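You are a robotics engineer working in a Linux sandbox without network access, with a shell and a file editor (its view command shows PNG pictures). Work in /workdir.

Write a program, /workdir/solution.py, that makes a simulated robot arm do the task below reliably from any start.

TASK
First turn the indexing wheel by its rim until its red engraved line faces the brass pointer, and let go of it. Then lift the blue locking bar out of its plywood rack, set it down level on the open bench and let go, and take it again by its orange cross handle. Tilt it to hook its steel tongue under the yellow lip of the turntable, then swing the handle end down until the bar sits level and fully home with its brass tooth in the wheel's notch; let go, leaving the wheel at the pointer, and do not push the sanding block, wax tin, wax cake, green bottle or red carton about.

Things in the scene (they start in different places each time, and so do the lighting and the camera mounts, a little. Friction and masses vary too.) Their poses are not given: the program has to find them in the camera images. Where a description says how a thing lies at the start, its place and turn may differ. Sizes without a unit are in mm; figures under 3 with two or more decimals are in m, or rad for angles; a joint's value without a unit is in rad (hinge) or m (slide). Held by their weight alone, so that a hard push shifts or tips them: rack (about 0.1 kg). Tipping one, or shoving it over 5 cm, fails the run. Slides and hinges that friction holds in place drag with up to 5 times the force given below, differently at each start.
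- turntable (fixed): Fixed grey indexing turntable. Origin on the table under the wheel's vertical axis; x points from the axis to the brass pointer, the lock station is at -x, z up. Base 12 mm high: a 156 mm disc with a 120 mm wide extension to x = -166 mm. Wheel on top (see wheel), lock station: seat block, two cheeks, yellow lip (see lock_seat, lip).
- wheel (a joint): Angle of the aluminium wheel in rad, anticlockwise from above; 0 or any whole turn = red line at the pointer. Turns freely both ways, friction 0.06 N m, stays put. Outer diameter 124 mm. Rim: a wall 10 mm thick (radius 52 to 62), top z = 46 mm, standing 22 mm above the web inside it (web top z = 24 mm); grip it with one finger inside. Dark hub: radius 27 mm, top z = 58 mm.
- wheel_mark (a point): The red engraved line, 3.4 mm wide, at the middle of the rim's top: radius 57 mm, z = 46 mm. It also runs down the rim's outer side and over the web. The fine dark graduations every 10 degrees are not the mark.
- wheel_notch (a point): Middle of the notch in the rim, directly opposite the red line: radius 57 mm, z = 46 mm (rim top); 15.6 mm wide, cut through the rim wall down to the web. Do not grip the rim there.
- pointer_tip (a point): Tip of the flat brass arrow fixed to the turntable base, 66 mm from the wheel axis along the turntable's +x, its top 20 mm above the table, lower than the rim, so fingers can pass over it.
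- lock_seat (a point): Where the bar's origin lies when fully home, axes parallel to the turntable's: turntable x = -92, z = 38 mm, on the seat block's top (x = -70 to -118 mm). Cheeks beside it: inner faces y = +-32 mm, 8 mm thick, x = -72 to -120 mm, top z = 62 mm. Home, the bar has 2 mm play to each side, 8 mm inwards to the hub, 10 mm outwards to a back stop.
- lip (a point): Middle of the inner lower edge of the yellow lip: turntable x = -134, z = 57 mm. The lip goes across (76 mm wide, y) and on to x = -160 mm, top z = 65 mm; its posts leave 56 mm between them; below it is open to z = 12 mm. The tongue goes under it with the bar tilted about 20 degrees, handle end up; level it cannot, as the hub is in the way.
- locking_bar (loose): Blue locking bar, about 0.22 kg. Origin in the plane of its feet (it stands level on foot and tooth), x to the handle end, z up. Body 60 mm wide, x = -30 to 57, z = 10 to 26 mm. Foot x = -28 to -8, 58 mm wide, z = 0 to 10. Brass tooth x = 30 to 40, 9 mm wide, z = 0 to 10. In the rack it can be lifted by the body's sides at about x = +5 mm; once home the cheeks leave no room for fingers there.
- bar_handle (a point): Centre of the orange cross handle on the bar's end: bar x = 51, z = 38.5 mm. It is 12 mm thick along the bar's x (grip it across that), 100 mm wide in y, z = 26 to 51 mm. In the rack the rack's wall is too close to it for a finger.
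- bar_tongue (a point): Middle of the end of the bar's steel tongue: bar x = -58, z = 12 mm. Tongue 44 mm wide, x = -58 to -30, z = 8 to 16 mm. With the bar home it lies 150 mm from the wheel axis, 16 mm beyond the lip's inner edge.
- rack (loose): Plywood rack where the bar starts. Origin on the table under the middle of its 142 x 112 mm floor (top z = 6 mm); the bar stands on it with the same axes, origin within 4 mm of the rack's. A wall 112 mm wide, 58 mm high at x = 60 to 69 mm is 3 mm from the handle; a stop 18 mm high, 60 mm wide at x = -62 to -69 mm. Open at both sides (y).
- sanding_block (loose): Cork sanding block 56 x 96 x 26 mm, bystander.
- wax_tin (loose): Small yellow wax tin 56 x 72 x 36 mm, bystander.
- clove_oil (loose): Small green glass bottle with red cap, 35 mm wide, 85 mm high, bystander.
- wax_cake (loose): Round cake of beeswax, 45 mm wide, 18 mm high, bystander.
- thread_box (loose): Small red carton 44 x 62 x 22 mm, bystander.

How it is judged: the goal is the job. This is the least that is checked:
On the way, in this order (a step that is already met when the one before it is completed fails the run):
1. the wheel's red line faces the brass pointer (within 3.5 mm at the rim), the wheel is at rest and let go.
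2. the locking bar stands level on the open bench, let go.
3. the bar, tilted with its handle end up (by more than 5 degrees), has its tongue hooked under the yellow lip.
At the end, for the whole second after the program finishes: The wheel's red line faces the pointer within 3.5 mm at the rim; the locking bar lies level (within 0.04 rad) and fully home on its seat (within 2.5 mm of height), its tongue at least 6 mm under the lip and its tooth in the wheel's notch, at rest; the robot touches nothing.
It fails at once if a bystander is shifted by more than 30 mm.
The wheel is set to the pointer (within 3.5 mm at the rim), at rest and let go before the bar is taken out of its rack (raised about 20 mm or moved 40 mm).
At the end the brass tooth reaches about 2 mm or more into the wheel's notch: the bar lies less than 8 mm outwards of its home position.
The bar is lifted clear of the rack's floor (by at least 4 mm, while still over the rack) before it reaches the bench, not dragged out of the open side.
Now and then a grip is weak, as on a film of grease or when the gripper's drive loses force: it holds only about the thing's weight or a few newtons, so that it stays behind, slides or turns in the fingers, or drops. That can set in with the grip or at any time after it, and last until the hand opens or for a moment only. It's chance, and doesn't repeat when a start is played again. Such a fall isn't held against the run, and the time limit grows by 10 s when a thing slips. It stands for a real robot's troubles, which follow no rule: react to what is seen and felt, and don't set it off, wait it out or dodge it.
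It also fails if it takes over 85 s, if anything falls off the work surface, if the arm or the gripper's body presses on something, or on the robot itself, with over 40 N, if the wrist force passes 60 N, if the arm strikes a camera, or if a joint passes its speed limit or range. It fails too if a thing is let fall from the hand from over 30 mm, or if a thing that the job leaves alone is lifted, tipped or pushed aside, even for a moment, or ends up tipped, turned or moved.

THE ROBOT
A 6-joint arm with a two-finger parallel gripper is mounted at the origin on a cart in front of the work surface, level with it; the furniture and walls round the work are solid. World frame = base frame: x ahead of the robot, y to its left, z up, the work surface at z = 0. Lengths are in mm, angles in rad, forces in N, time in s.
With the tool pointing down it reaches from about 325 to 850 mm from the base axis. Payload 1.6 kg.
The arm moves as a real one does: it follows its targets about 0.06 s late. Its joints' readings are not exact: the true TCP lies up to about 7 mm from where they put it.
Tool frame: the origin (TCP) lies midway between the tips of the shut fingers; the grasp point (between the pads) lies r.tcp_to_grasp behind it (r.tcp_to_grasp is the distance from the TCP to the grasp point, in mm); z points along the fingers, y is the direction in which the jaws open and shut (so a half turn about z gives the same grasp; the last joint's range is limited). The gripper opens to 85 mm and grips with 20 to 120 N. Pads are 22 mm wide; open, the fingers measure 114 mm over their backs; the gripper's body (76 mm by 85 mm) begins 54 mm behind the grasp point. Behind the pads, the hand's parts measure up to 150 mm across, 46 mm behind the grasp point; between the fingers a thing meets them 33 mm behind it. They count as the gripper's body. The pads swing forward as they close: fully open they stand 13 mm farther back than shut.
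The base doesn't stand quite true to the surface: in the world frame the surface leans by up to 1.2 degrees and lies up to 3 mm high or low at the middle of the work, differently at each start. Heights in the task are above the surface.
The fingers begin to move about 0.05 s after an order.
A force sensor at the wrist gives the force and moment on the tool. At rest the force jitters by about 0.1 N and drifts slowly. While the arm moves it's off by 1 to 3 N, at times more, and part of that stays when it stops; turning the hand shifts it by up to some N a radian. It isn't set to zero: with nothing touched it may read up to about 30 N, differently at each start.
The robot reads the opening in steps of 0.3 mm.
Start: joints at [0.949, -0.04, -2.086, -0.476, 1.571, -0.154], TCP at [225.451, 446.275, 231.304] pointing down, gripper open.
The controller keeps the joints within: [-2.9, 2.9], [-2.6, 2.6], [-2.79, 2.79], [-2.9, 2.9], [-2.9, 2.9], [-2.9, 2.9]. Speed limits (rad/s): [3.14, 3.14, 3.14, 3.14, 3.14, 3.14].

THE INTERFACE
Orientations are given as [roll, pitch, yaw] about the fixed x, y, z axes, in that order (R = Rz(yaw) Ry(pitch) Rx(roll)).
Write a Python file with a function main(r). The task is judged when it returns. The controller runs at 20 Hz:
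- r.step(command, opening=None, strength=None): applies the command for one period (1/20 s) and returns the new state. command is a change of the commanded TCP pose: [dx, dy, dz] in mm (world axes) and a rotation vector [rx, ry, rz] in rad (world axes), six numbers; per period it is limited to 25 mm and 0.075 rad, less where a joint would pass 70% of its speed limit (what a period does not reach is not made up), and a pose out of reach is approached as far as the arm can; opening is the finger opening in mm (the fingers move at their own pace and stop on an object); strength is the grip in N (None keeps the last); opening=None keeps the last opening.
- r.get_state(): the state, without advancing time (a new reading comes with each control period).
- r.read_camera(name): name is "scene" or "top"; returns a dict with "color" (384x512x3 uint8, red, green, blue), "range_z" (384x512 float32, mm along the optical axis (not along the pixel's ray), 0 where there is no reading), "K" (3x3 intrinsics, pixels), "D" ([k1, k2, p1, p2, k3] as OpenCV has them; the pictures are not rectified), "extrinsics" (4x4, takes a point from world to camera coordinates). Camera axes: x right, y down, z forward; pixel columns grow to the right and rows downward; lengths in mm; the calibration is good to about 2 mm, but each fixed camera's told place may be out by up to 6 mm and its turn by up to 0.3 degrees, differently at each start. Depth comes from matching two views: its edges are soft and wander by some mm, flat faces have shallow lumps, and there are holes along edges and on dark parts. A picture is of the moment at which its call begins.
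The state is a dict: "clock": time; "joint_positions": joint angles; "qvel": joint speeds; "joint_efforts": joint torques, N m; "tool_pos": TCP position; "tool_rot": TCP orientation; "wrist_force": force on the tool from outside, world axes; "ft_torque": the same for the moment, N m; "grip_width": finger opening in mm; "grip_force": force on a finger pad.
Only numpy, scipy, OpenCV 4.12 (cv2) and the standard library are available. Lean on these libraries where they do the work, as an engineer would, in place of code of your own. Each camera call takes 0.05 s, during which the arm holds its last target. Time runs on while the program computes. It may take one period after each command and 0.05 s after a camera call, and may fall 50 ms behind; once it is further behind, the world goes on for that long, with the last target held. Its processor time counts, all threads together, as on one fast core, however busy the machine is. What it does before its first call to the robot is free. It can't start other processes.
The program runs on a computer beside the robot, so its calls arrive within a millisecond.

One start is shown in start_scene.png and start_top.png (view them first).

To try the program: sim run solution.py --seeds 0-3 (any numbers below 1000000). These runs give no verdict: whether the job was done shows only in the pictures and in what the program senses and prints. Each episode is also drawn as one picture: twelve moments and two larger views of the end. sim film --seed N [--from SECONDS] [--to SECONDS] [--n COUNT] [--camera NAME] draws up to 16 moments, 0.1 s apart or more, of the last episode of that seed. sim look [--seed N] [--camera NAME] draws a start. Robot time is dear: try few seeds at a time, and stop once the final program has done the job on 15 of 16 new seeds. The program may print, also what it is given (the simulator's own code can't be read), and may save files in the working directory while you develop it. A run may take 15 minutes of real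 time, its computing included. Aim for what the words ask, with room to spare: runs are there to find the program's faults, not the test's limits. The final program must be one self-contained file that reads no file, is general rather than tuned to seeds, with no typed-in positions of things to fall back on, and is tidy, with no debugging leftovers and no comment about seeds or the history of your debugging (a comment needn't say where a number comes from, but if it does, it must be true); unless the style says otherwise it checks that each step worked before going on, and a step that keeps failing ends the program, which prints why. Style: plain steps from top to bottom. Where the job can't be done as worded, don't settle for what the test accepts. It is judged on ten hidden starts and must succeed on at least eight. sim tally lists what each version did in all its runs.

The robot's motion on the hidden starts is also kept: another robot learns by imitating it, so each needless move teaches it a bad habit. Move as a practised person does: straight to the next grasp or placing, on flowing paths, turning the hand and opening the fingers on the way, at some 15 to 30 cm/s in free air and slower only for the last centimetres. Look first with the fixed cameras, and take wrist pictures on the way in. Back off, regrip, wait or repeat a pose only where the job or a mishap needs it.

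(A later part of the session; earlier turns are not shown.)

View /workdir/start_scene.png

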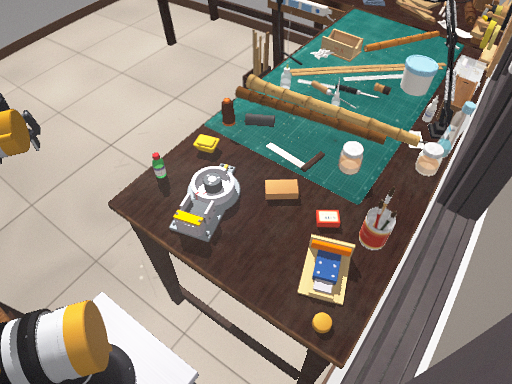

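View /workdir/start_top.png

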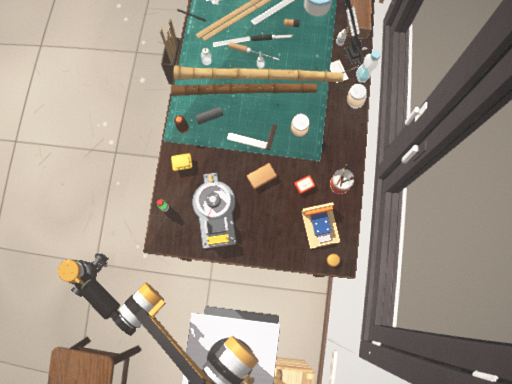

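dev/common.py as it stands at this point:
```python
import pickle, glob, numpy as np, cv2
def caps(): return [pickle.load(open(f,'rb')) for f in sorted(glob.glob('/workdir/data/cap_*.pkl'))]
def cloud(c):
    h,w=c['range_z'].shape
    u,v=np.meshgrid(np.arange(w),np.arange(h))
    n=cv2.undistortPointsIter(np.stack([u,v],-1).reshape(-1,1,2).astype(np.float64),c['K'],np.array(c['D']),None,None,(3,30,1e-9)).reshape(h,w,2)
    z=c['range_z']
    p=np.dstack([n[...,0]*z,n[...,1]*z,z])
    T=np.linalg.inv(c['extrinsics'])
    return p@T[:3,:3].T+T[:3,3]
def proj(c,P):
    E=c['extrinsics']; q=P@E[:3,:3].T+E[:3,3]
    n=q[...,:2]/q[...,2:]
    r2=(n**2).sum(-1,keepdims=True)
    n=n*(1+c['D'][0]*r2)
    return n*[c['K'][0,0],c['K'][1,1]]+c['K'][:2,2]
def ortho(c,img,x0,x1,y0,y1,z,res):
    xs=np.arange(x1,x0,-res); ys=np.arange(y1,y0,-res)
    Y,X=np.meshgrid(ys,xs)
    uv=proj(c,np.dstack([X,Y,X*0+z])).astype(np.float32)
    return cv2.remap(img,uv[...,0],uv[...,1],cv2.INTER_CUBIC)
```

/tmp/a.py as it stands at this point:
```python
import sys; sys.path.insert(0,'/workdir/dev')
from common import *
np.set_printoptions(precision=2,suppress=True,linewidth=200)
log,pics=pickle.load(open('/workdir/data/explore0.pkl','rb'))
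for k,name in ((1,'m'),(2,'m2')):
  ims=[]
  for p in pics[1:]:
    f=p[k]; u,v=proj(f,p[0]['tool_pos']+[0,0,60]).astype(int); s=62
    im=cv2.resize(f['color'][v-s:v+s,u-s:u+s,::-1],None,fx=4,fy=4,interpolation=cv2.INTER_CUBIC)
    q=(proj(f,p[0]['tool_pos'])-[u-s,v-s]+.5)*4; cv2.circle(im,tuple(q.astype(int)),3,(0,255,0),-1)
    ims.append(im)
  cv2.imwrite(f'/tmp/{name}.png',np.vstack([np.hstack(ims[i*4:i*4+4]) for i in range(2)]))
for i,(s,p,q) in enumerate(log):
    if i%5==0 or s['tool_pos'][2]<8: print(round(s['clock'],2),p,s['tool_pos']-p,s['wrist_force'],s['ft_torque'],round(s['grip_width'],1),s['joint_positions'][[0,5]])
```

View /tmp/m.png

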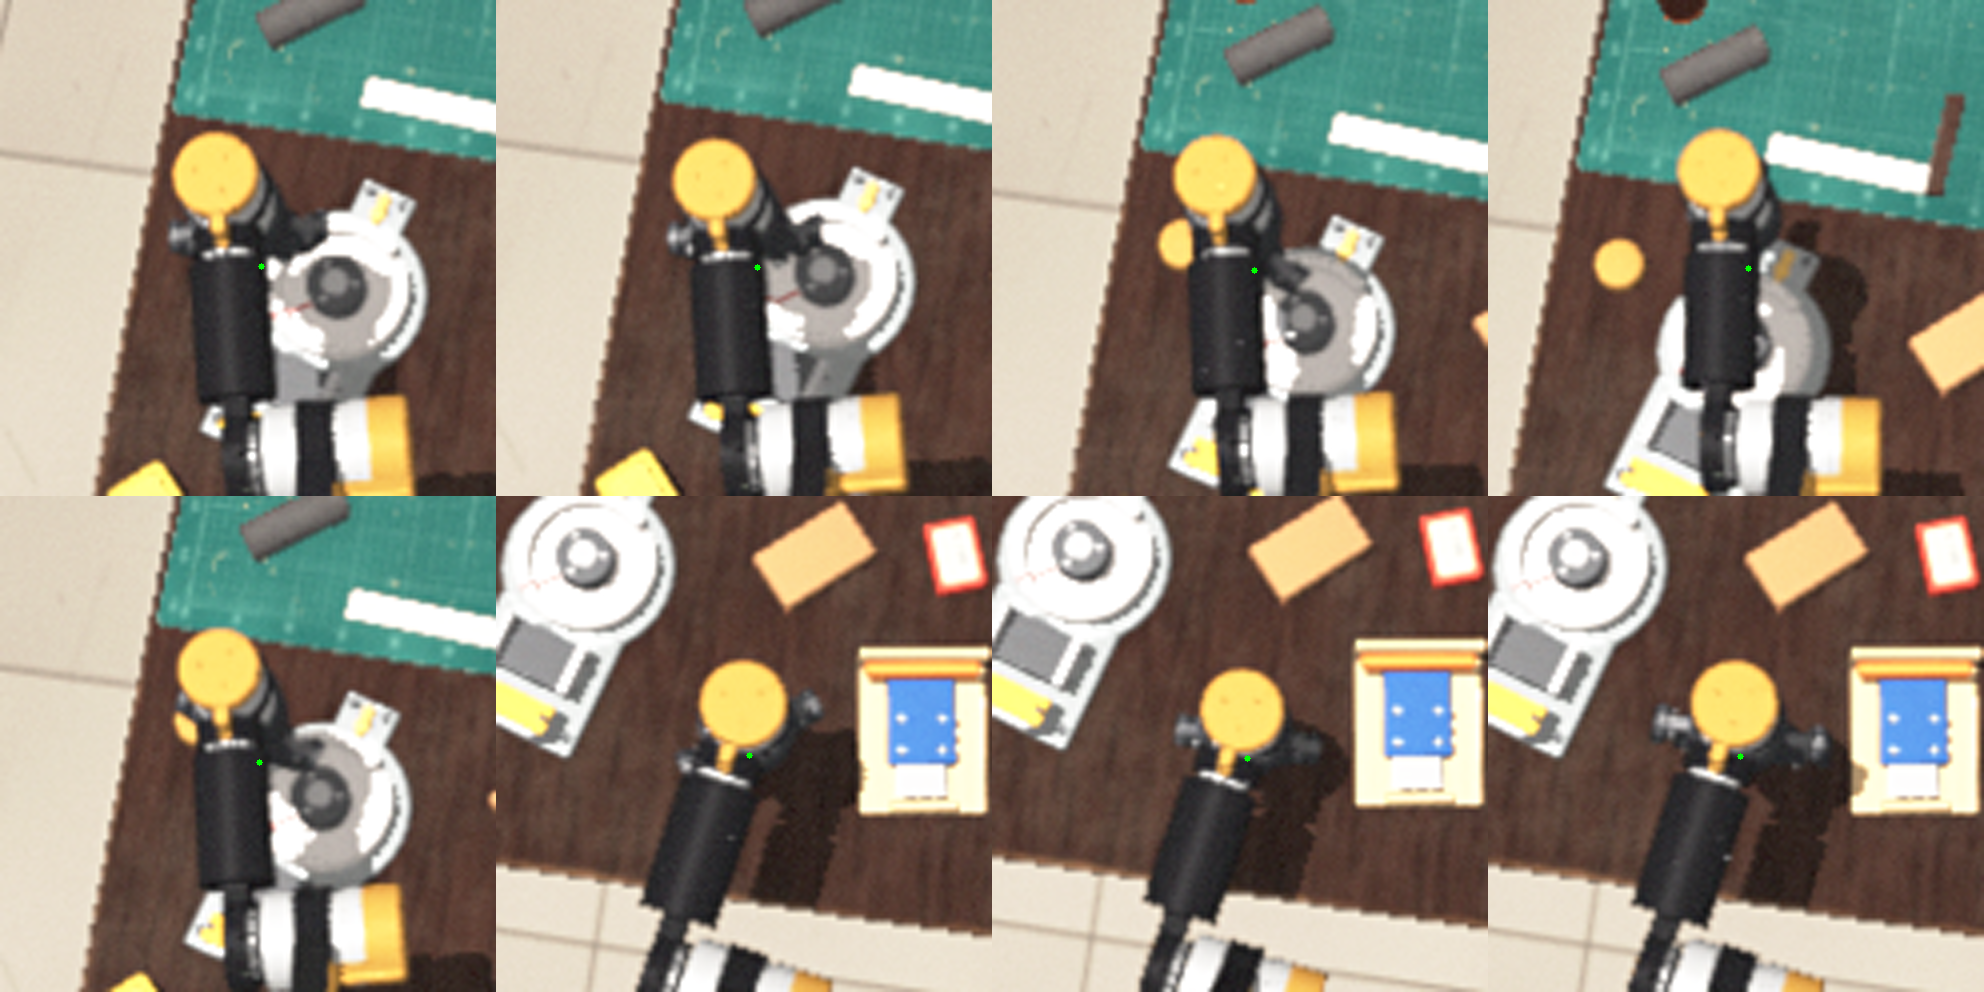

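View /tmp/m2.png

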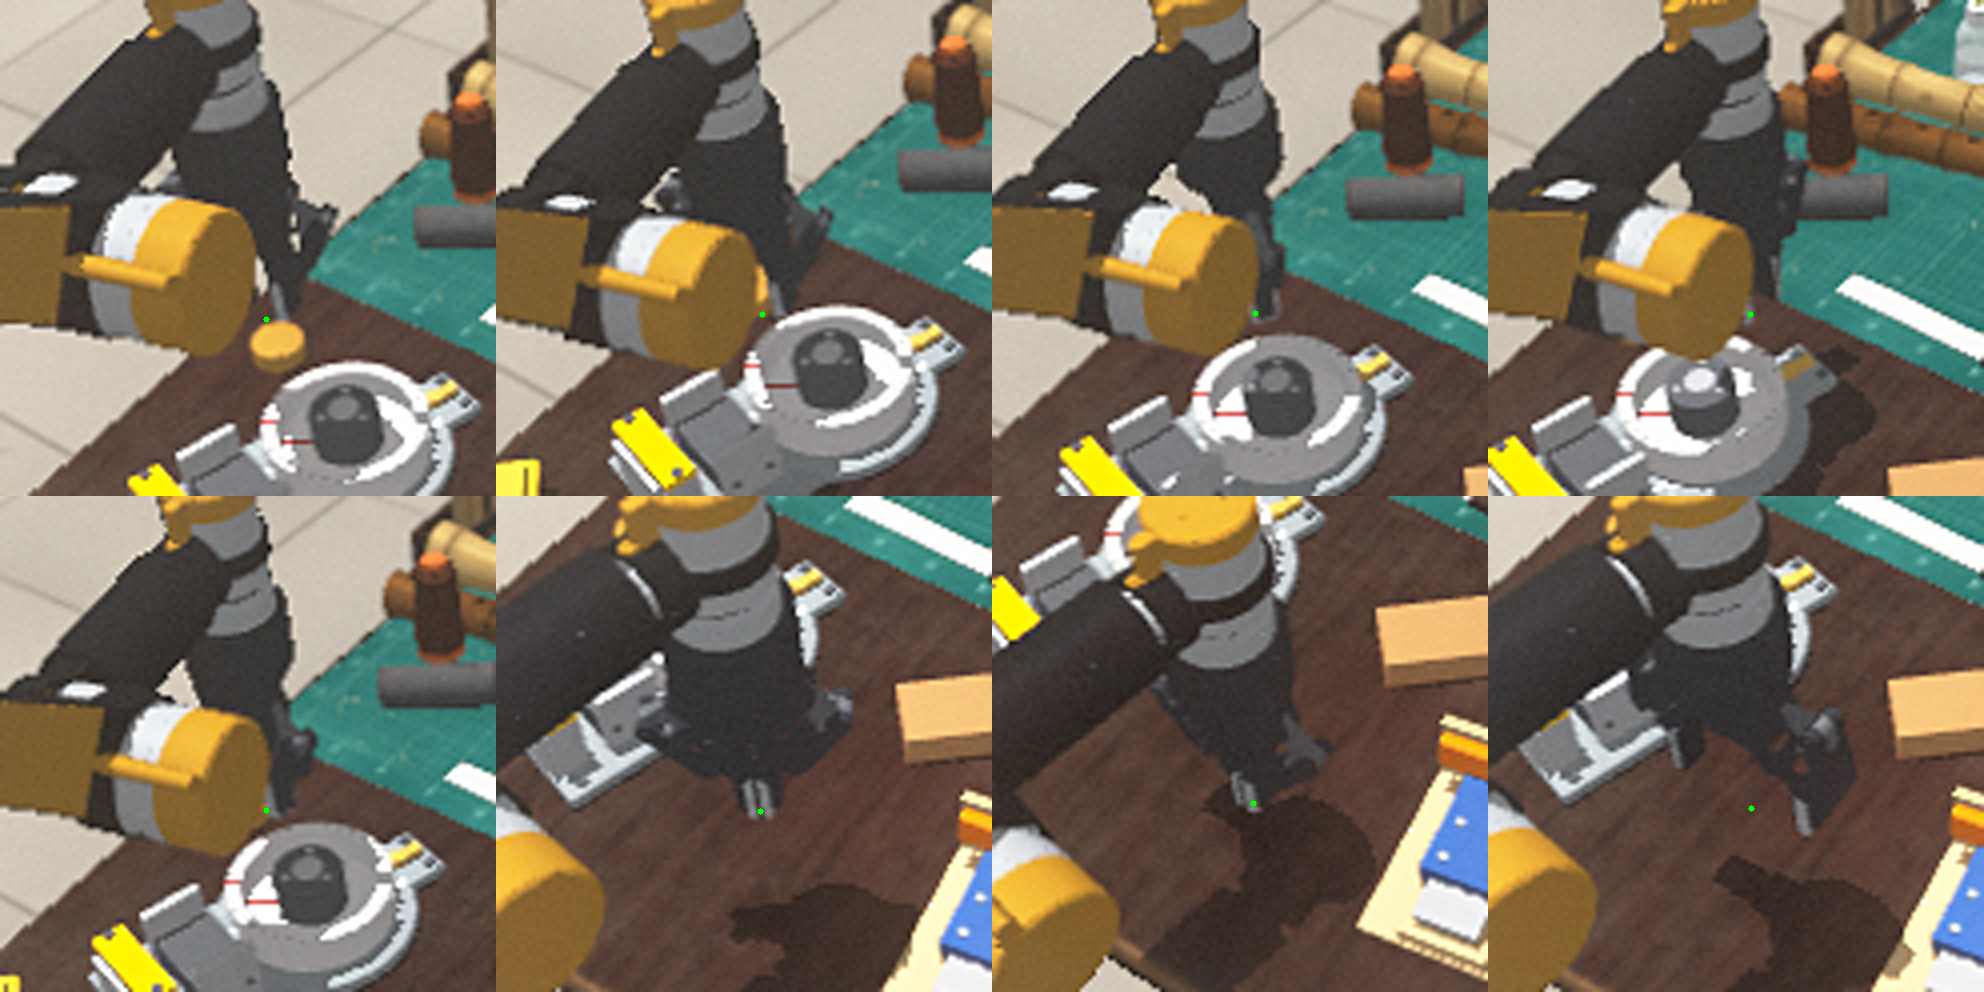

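```bash
cd /workdir; cat > /tmp/a.py <<'E'
import sys; sys.path.insert(0,'/workdir/dev')
from common import *
from scipy.spatial.transform import Rotation as Ro
np.set_printoptions(precision=2,suppress=True,linewidth=200)
log,pics=pickle.load(open('/workdir/data/explore0.pkl','rb'))
ims=[]
for s,t,sc in pics:
    R=Ro.from_euler('xyz',s['tool_rot']).as_matrix()
    for f in (t,sc):
        P=(cloud(f)-s['tool_pos'])@R
        c=f['color'].astype(int)
        m=(f['range_z']>0)&(c[...,0]>150)&(c[...,0]-c[...,2]>80)&(np.hypot(P[...,0],P[...,1])<25)&(P[...,2]<-150)
        print(m.sum(), np.median(P[m],0) if m.any() else None,end=' | ')
    print(s['joint_positions'],s['tool_pos'])
    for f in (t,sc):
        u,v=proj(f,s['tool_pos']+[0,0,300]).astype(int); k=35
        im=cv2.copyMakeBorder(f['color'],200,200,200,200,0)
        ims.append(cv2.resize(im[v-k+200:v+k+200,u-k+200:u+k+200,::-1],None,fx=4.5,fy=4.5,interpolation=cv2.INTER_NEAREST))
cv2.imwrite('/tmp/m.png',np.vstack([np.hstack(ims[i*6:i*6+6]) for i in range(3)]))
# kinematics by least squares: tcp = f(q)
from scipy.optimize import least_squares
Q=np.array([s['joint_positions'] for s,_,_ in log]); X=np.array([s['tool_pos'] for s,_,_ in log])
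print(Q[::40])
c,s_=np.cos(Q[:,0]),np.sin(Q[:,0]); rad=X[:,0]*c+X[:,1]*s_; lat=-X[:,0]*s_+X[:,1]*c
print(lat[::40], (Q[:,1]+Q[:,2]-Q[:,3])[::40],(Q[:,1]-Q[:,2]+Q[:,3])[::40])
E
python3 /tmp/a.py
```

View /tmp/m.png

View /workdir/pics/film_13_0.png

```text
157 [  -2.79    6.34 -270.46] | 0 None | [ 0.95 -0.04 -2.09 -0.47  1.57 -0.15] [224.47 446.24 230.83]
200 [  -1.82    1.88 -276.78] | 129 [  -4.48    6.7  -279.1 ] | [ 0.24  0.5  -1.74 -0.67  1.57  0.03] [612.81 228.29 130.67]
171 [  -2.77    4.12 -272.77] | 133 [  -4.18    6.52 -280.88] | [ 0.24  0.6  -1.77 -0.8   1.57  0.03] [612.99 228.29  80.38]
171 [   3.03    4.82 -271.88] | 111 [  -1.38    9.09 -279.87] | [ 0.21  0.67 -1.63 -0.73  1.57  0.79] [655.48 219.88  80.3 ]
132 [   6.24   -0.99 -273.9 ] | 100 [   4.48    4.8  -278.66] | [ 0.14  0.69 -1.58 -0.71  1.57  1.71] [681.97 171.9   80.47]
154 [   1.59   -5.23 -274.09] | 130 [   1.15   -6.91 -281.22] | [ 0.23  0.65 -1.68 -0.75  1.57 -2.64] [639.83 227.24  80.04]
231 [  -1.88   -0.11 -272.97] | 277 [  -4.87    2.03 -278.54] | [-0.17  0.16 -2.39 -0.98  1.57 -0.77] [461.16  -0.2  100.82]
197 [  -1.73    0.03 -271.48] | 272 [  -2.94    2.21 -276.99] | [-0.17  0.43 -2.42 -1.29  1.57 -0.17] [461.22  -0.05  25.96]
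230 [  -2.11    1.2  -270.92] | 278 [  -3.07    4.61 -278.58] | [-0.17  0.16 -2.39 -0.98  1.57 -0.17] [460.74   0.48  99.77]
[[ 0.95 -0.04 -2.09 -0.47  1.57 -0.15]
 [ 0.25  0.48 -1.77 -0.68  1.57  0.02]
 [ 0.22  0.66 -1.65 -0.74  1.57  0.7 ]
 [ 0.14  0.69 -1.58 -0.71  1.57  1.67]
 [ 0.22  0.65 -1.68 -0.75  1.57 -0.33]
 [ 0.23  0.65 -1.68 -0.75  1.57 -2.28]
 [ 0.08  0.41 -2.06 -0.9   1.57 -1.73]
 [-0.17  0.29 -2.41 -1.13  1.57 -0.47]
 [-0.17  0.47 -2.42 -1.32  1.57 -0.17]
 [-0.17  0.51 -2.42 -1.37  1.57 -0.17]
 [-0.17  0.54 -2.42 -1.4   1.57 -0.17]]
[76.81 75.7  76.09 76.04 76.37 77.13 77.13 76.75 76.41 76.41 75.8 ] [-1.65 -0.61 -0.25 -0.18 -0.27 -0.28 -0.75 -0.99 -0.64 -0.54 -0.48] [1.57 1.57 1.57 1.57 1.57 1.57 1.57 1.57 1.57 1.57 1.57]
```

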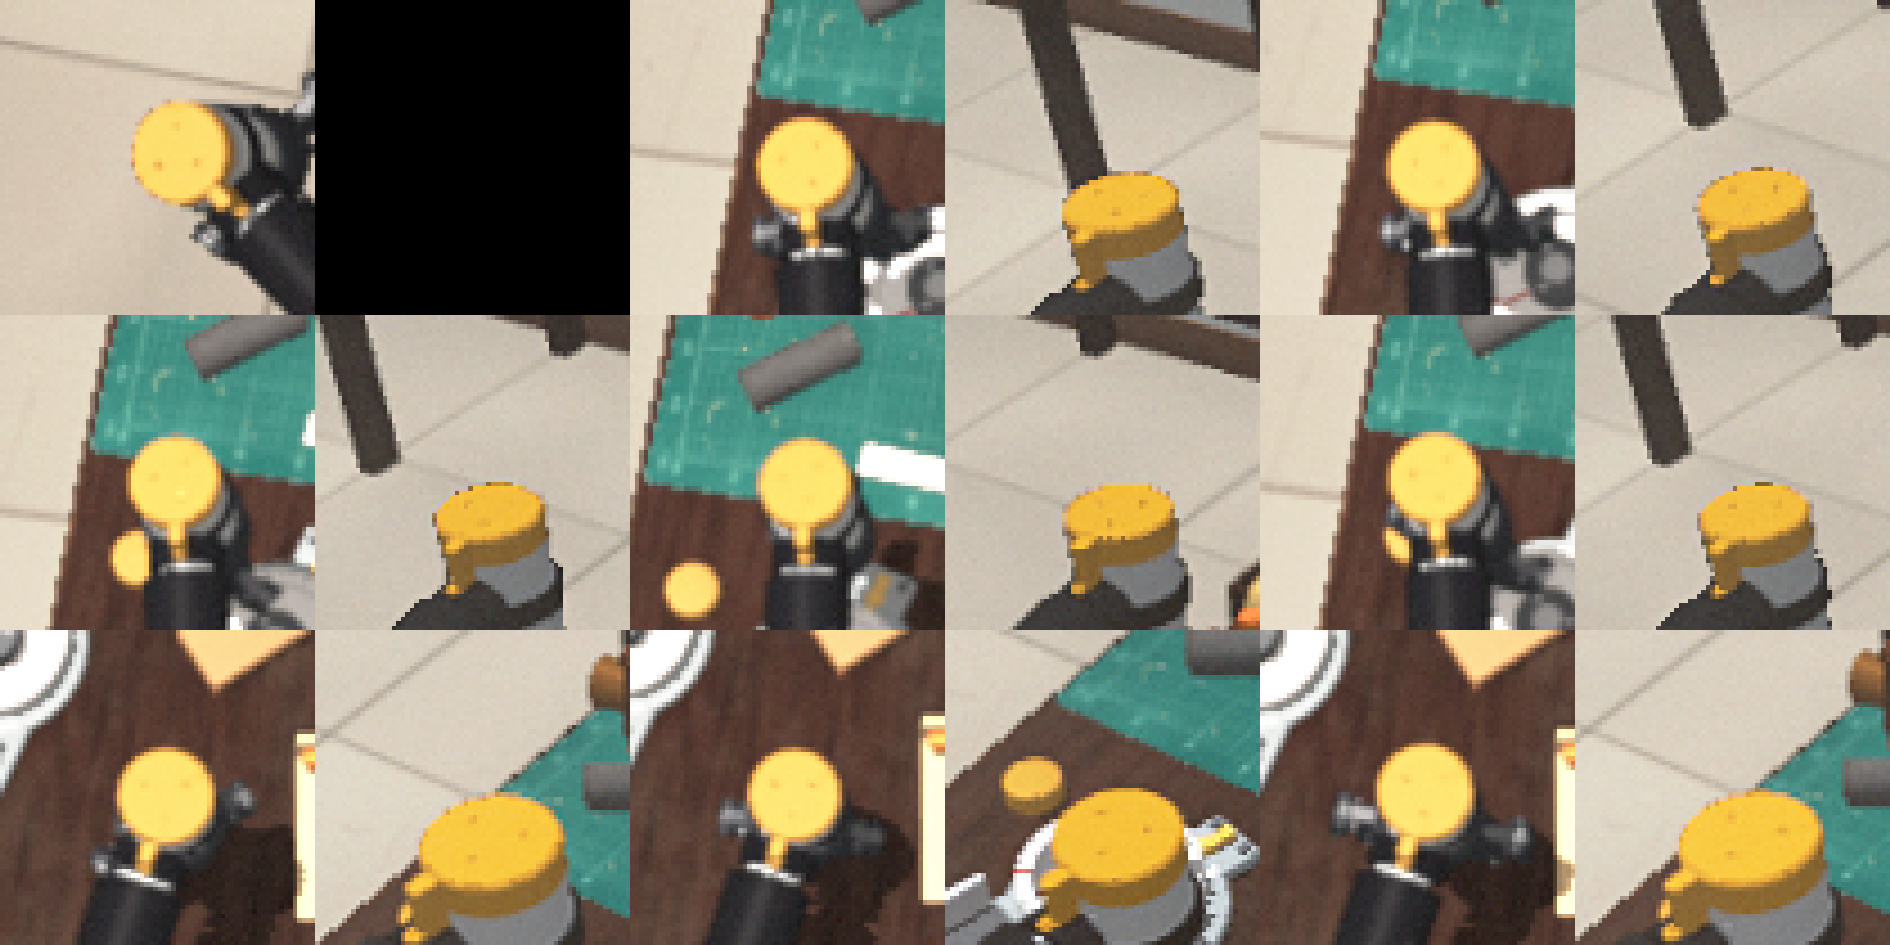

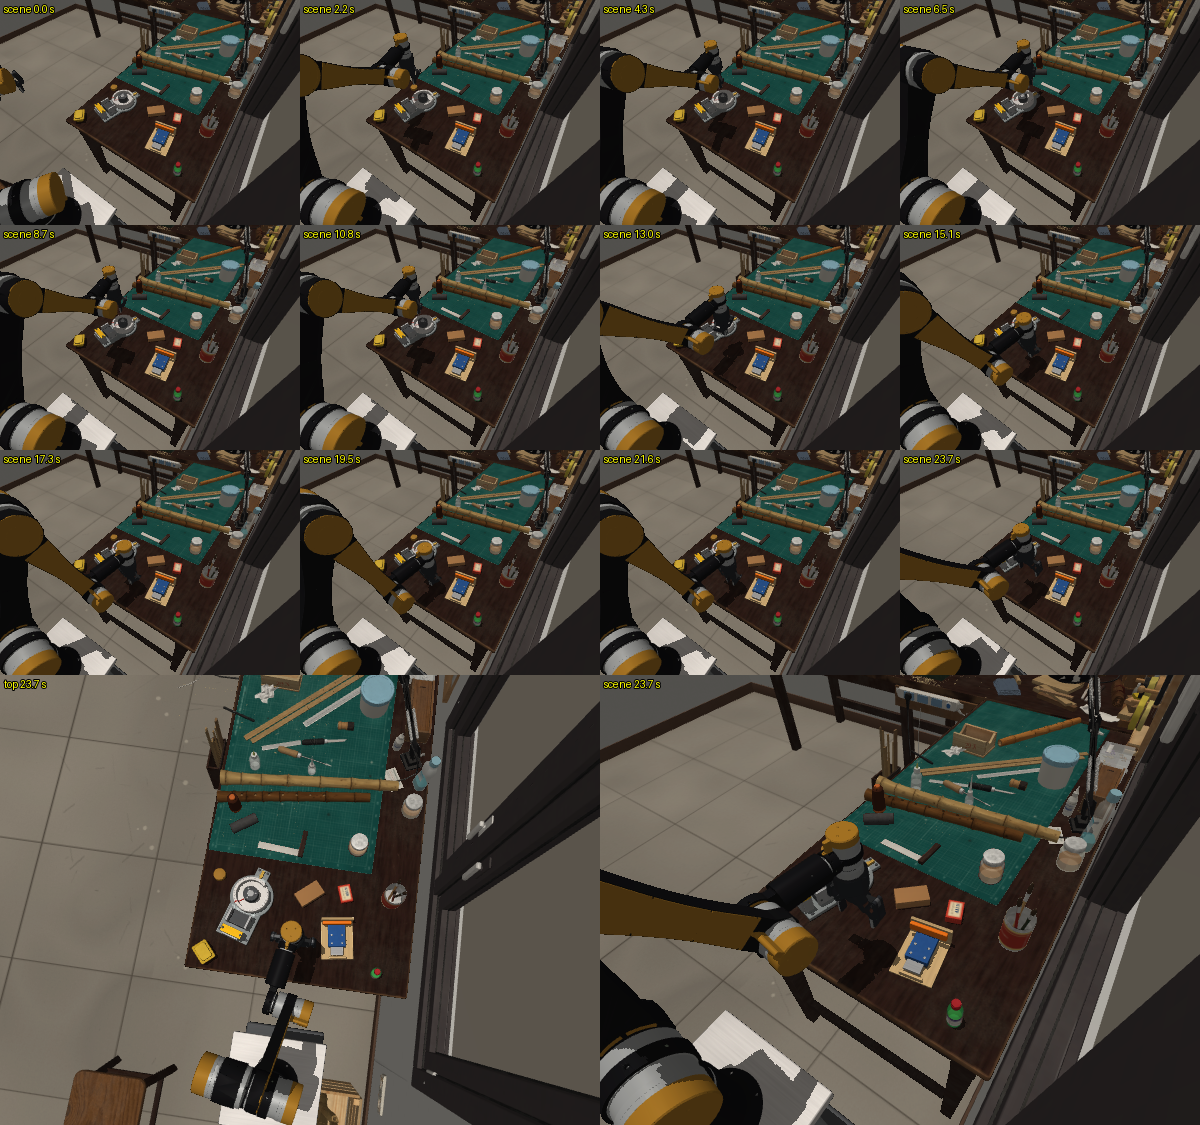

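```bash
cd /workdir; cat > /tmp/a.py <<'E'
import sys; sys.path.insert(0,'/workdir/dev')
from common import *
from scipy.spatial.transform import Rotation as Ro
np.set_printoptions(precision=2,suppress=True,linewidth=200)
log,pics=pickle.load(open('/workdir/data/explore0.pkl','rb'))
Q=np.array([s['joint_positions'] for s,_,_ in log]); X=np.array([s['tool_pos'] for s,_,_ in log])
c,s_=np.cos(Q[:,0]),np.sin(Q[:,0]); rad=X[:,0]*c+X[:,1]*s_
a=Q[:,1]; b=a-Q[:,2]; g=b+Q[:,3]; o=np.ones(len(a)); z=0*o
A=np.vstack([np.c_[np.sin(a),np.sin(b),np.sin(g),np.cos(g),z],np.c_[np.cos(a),np.cos(b),np.cos(g),-np.sin(g),o]])
p,res,*_=np.linalg.lstsq(A,np.r_[rad,X[:,2]],rcond=None); print(p,np.sqrt(res/len(A)))
E
python3 /tmp/a.py
```

```text
[367.2  343.53 203.31 222.05 243.77] [0.]
```

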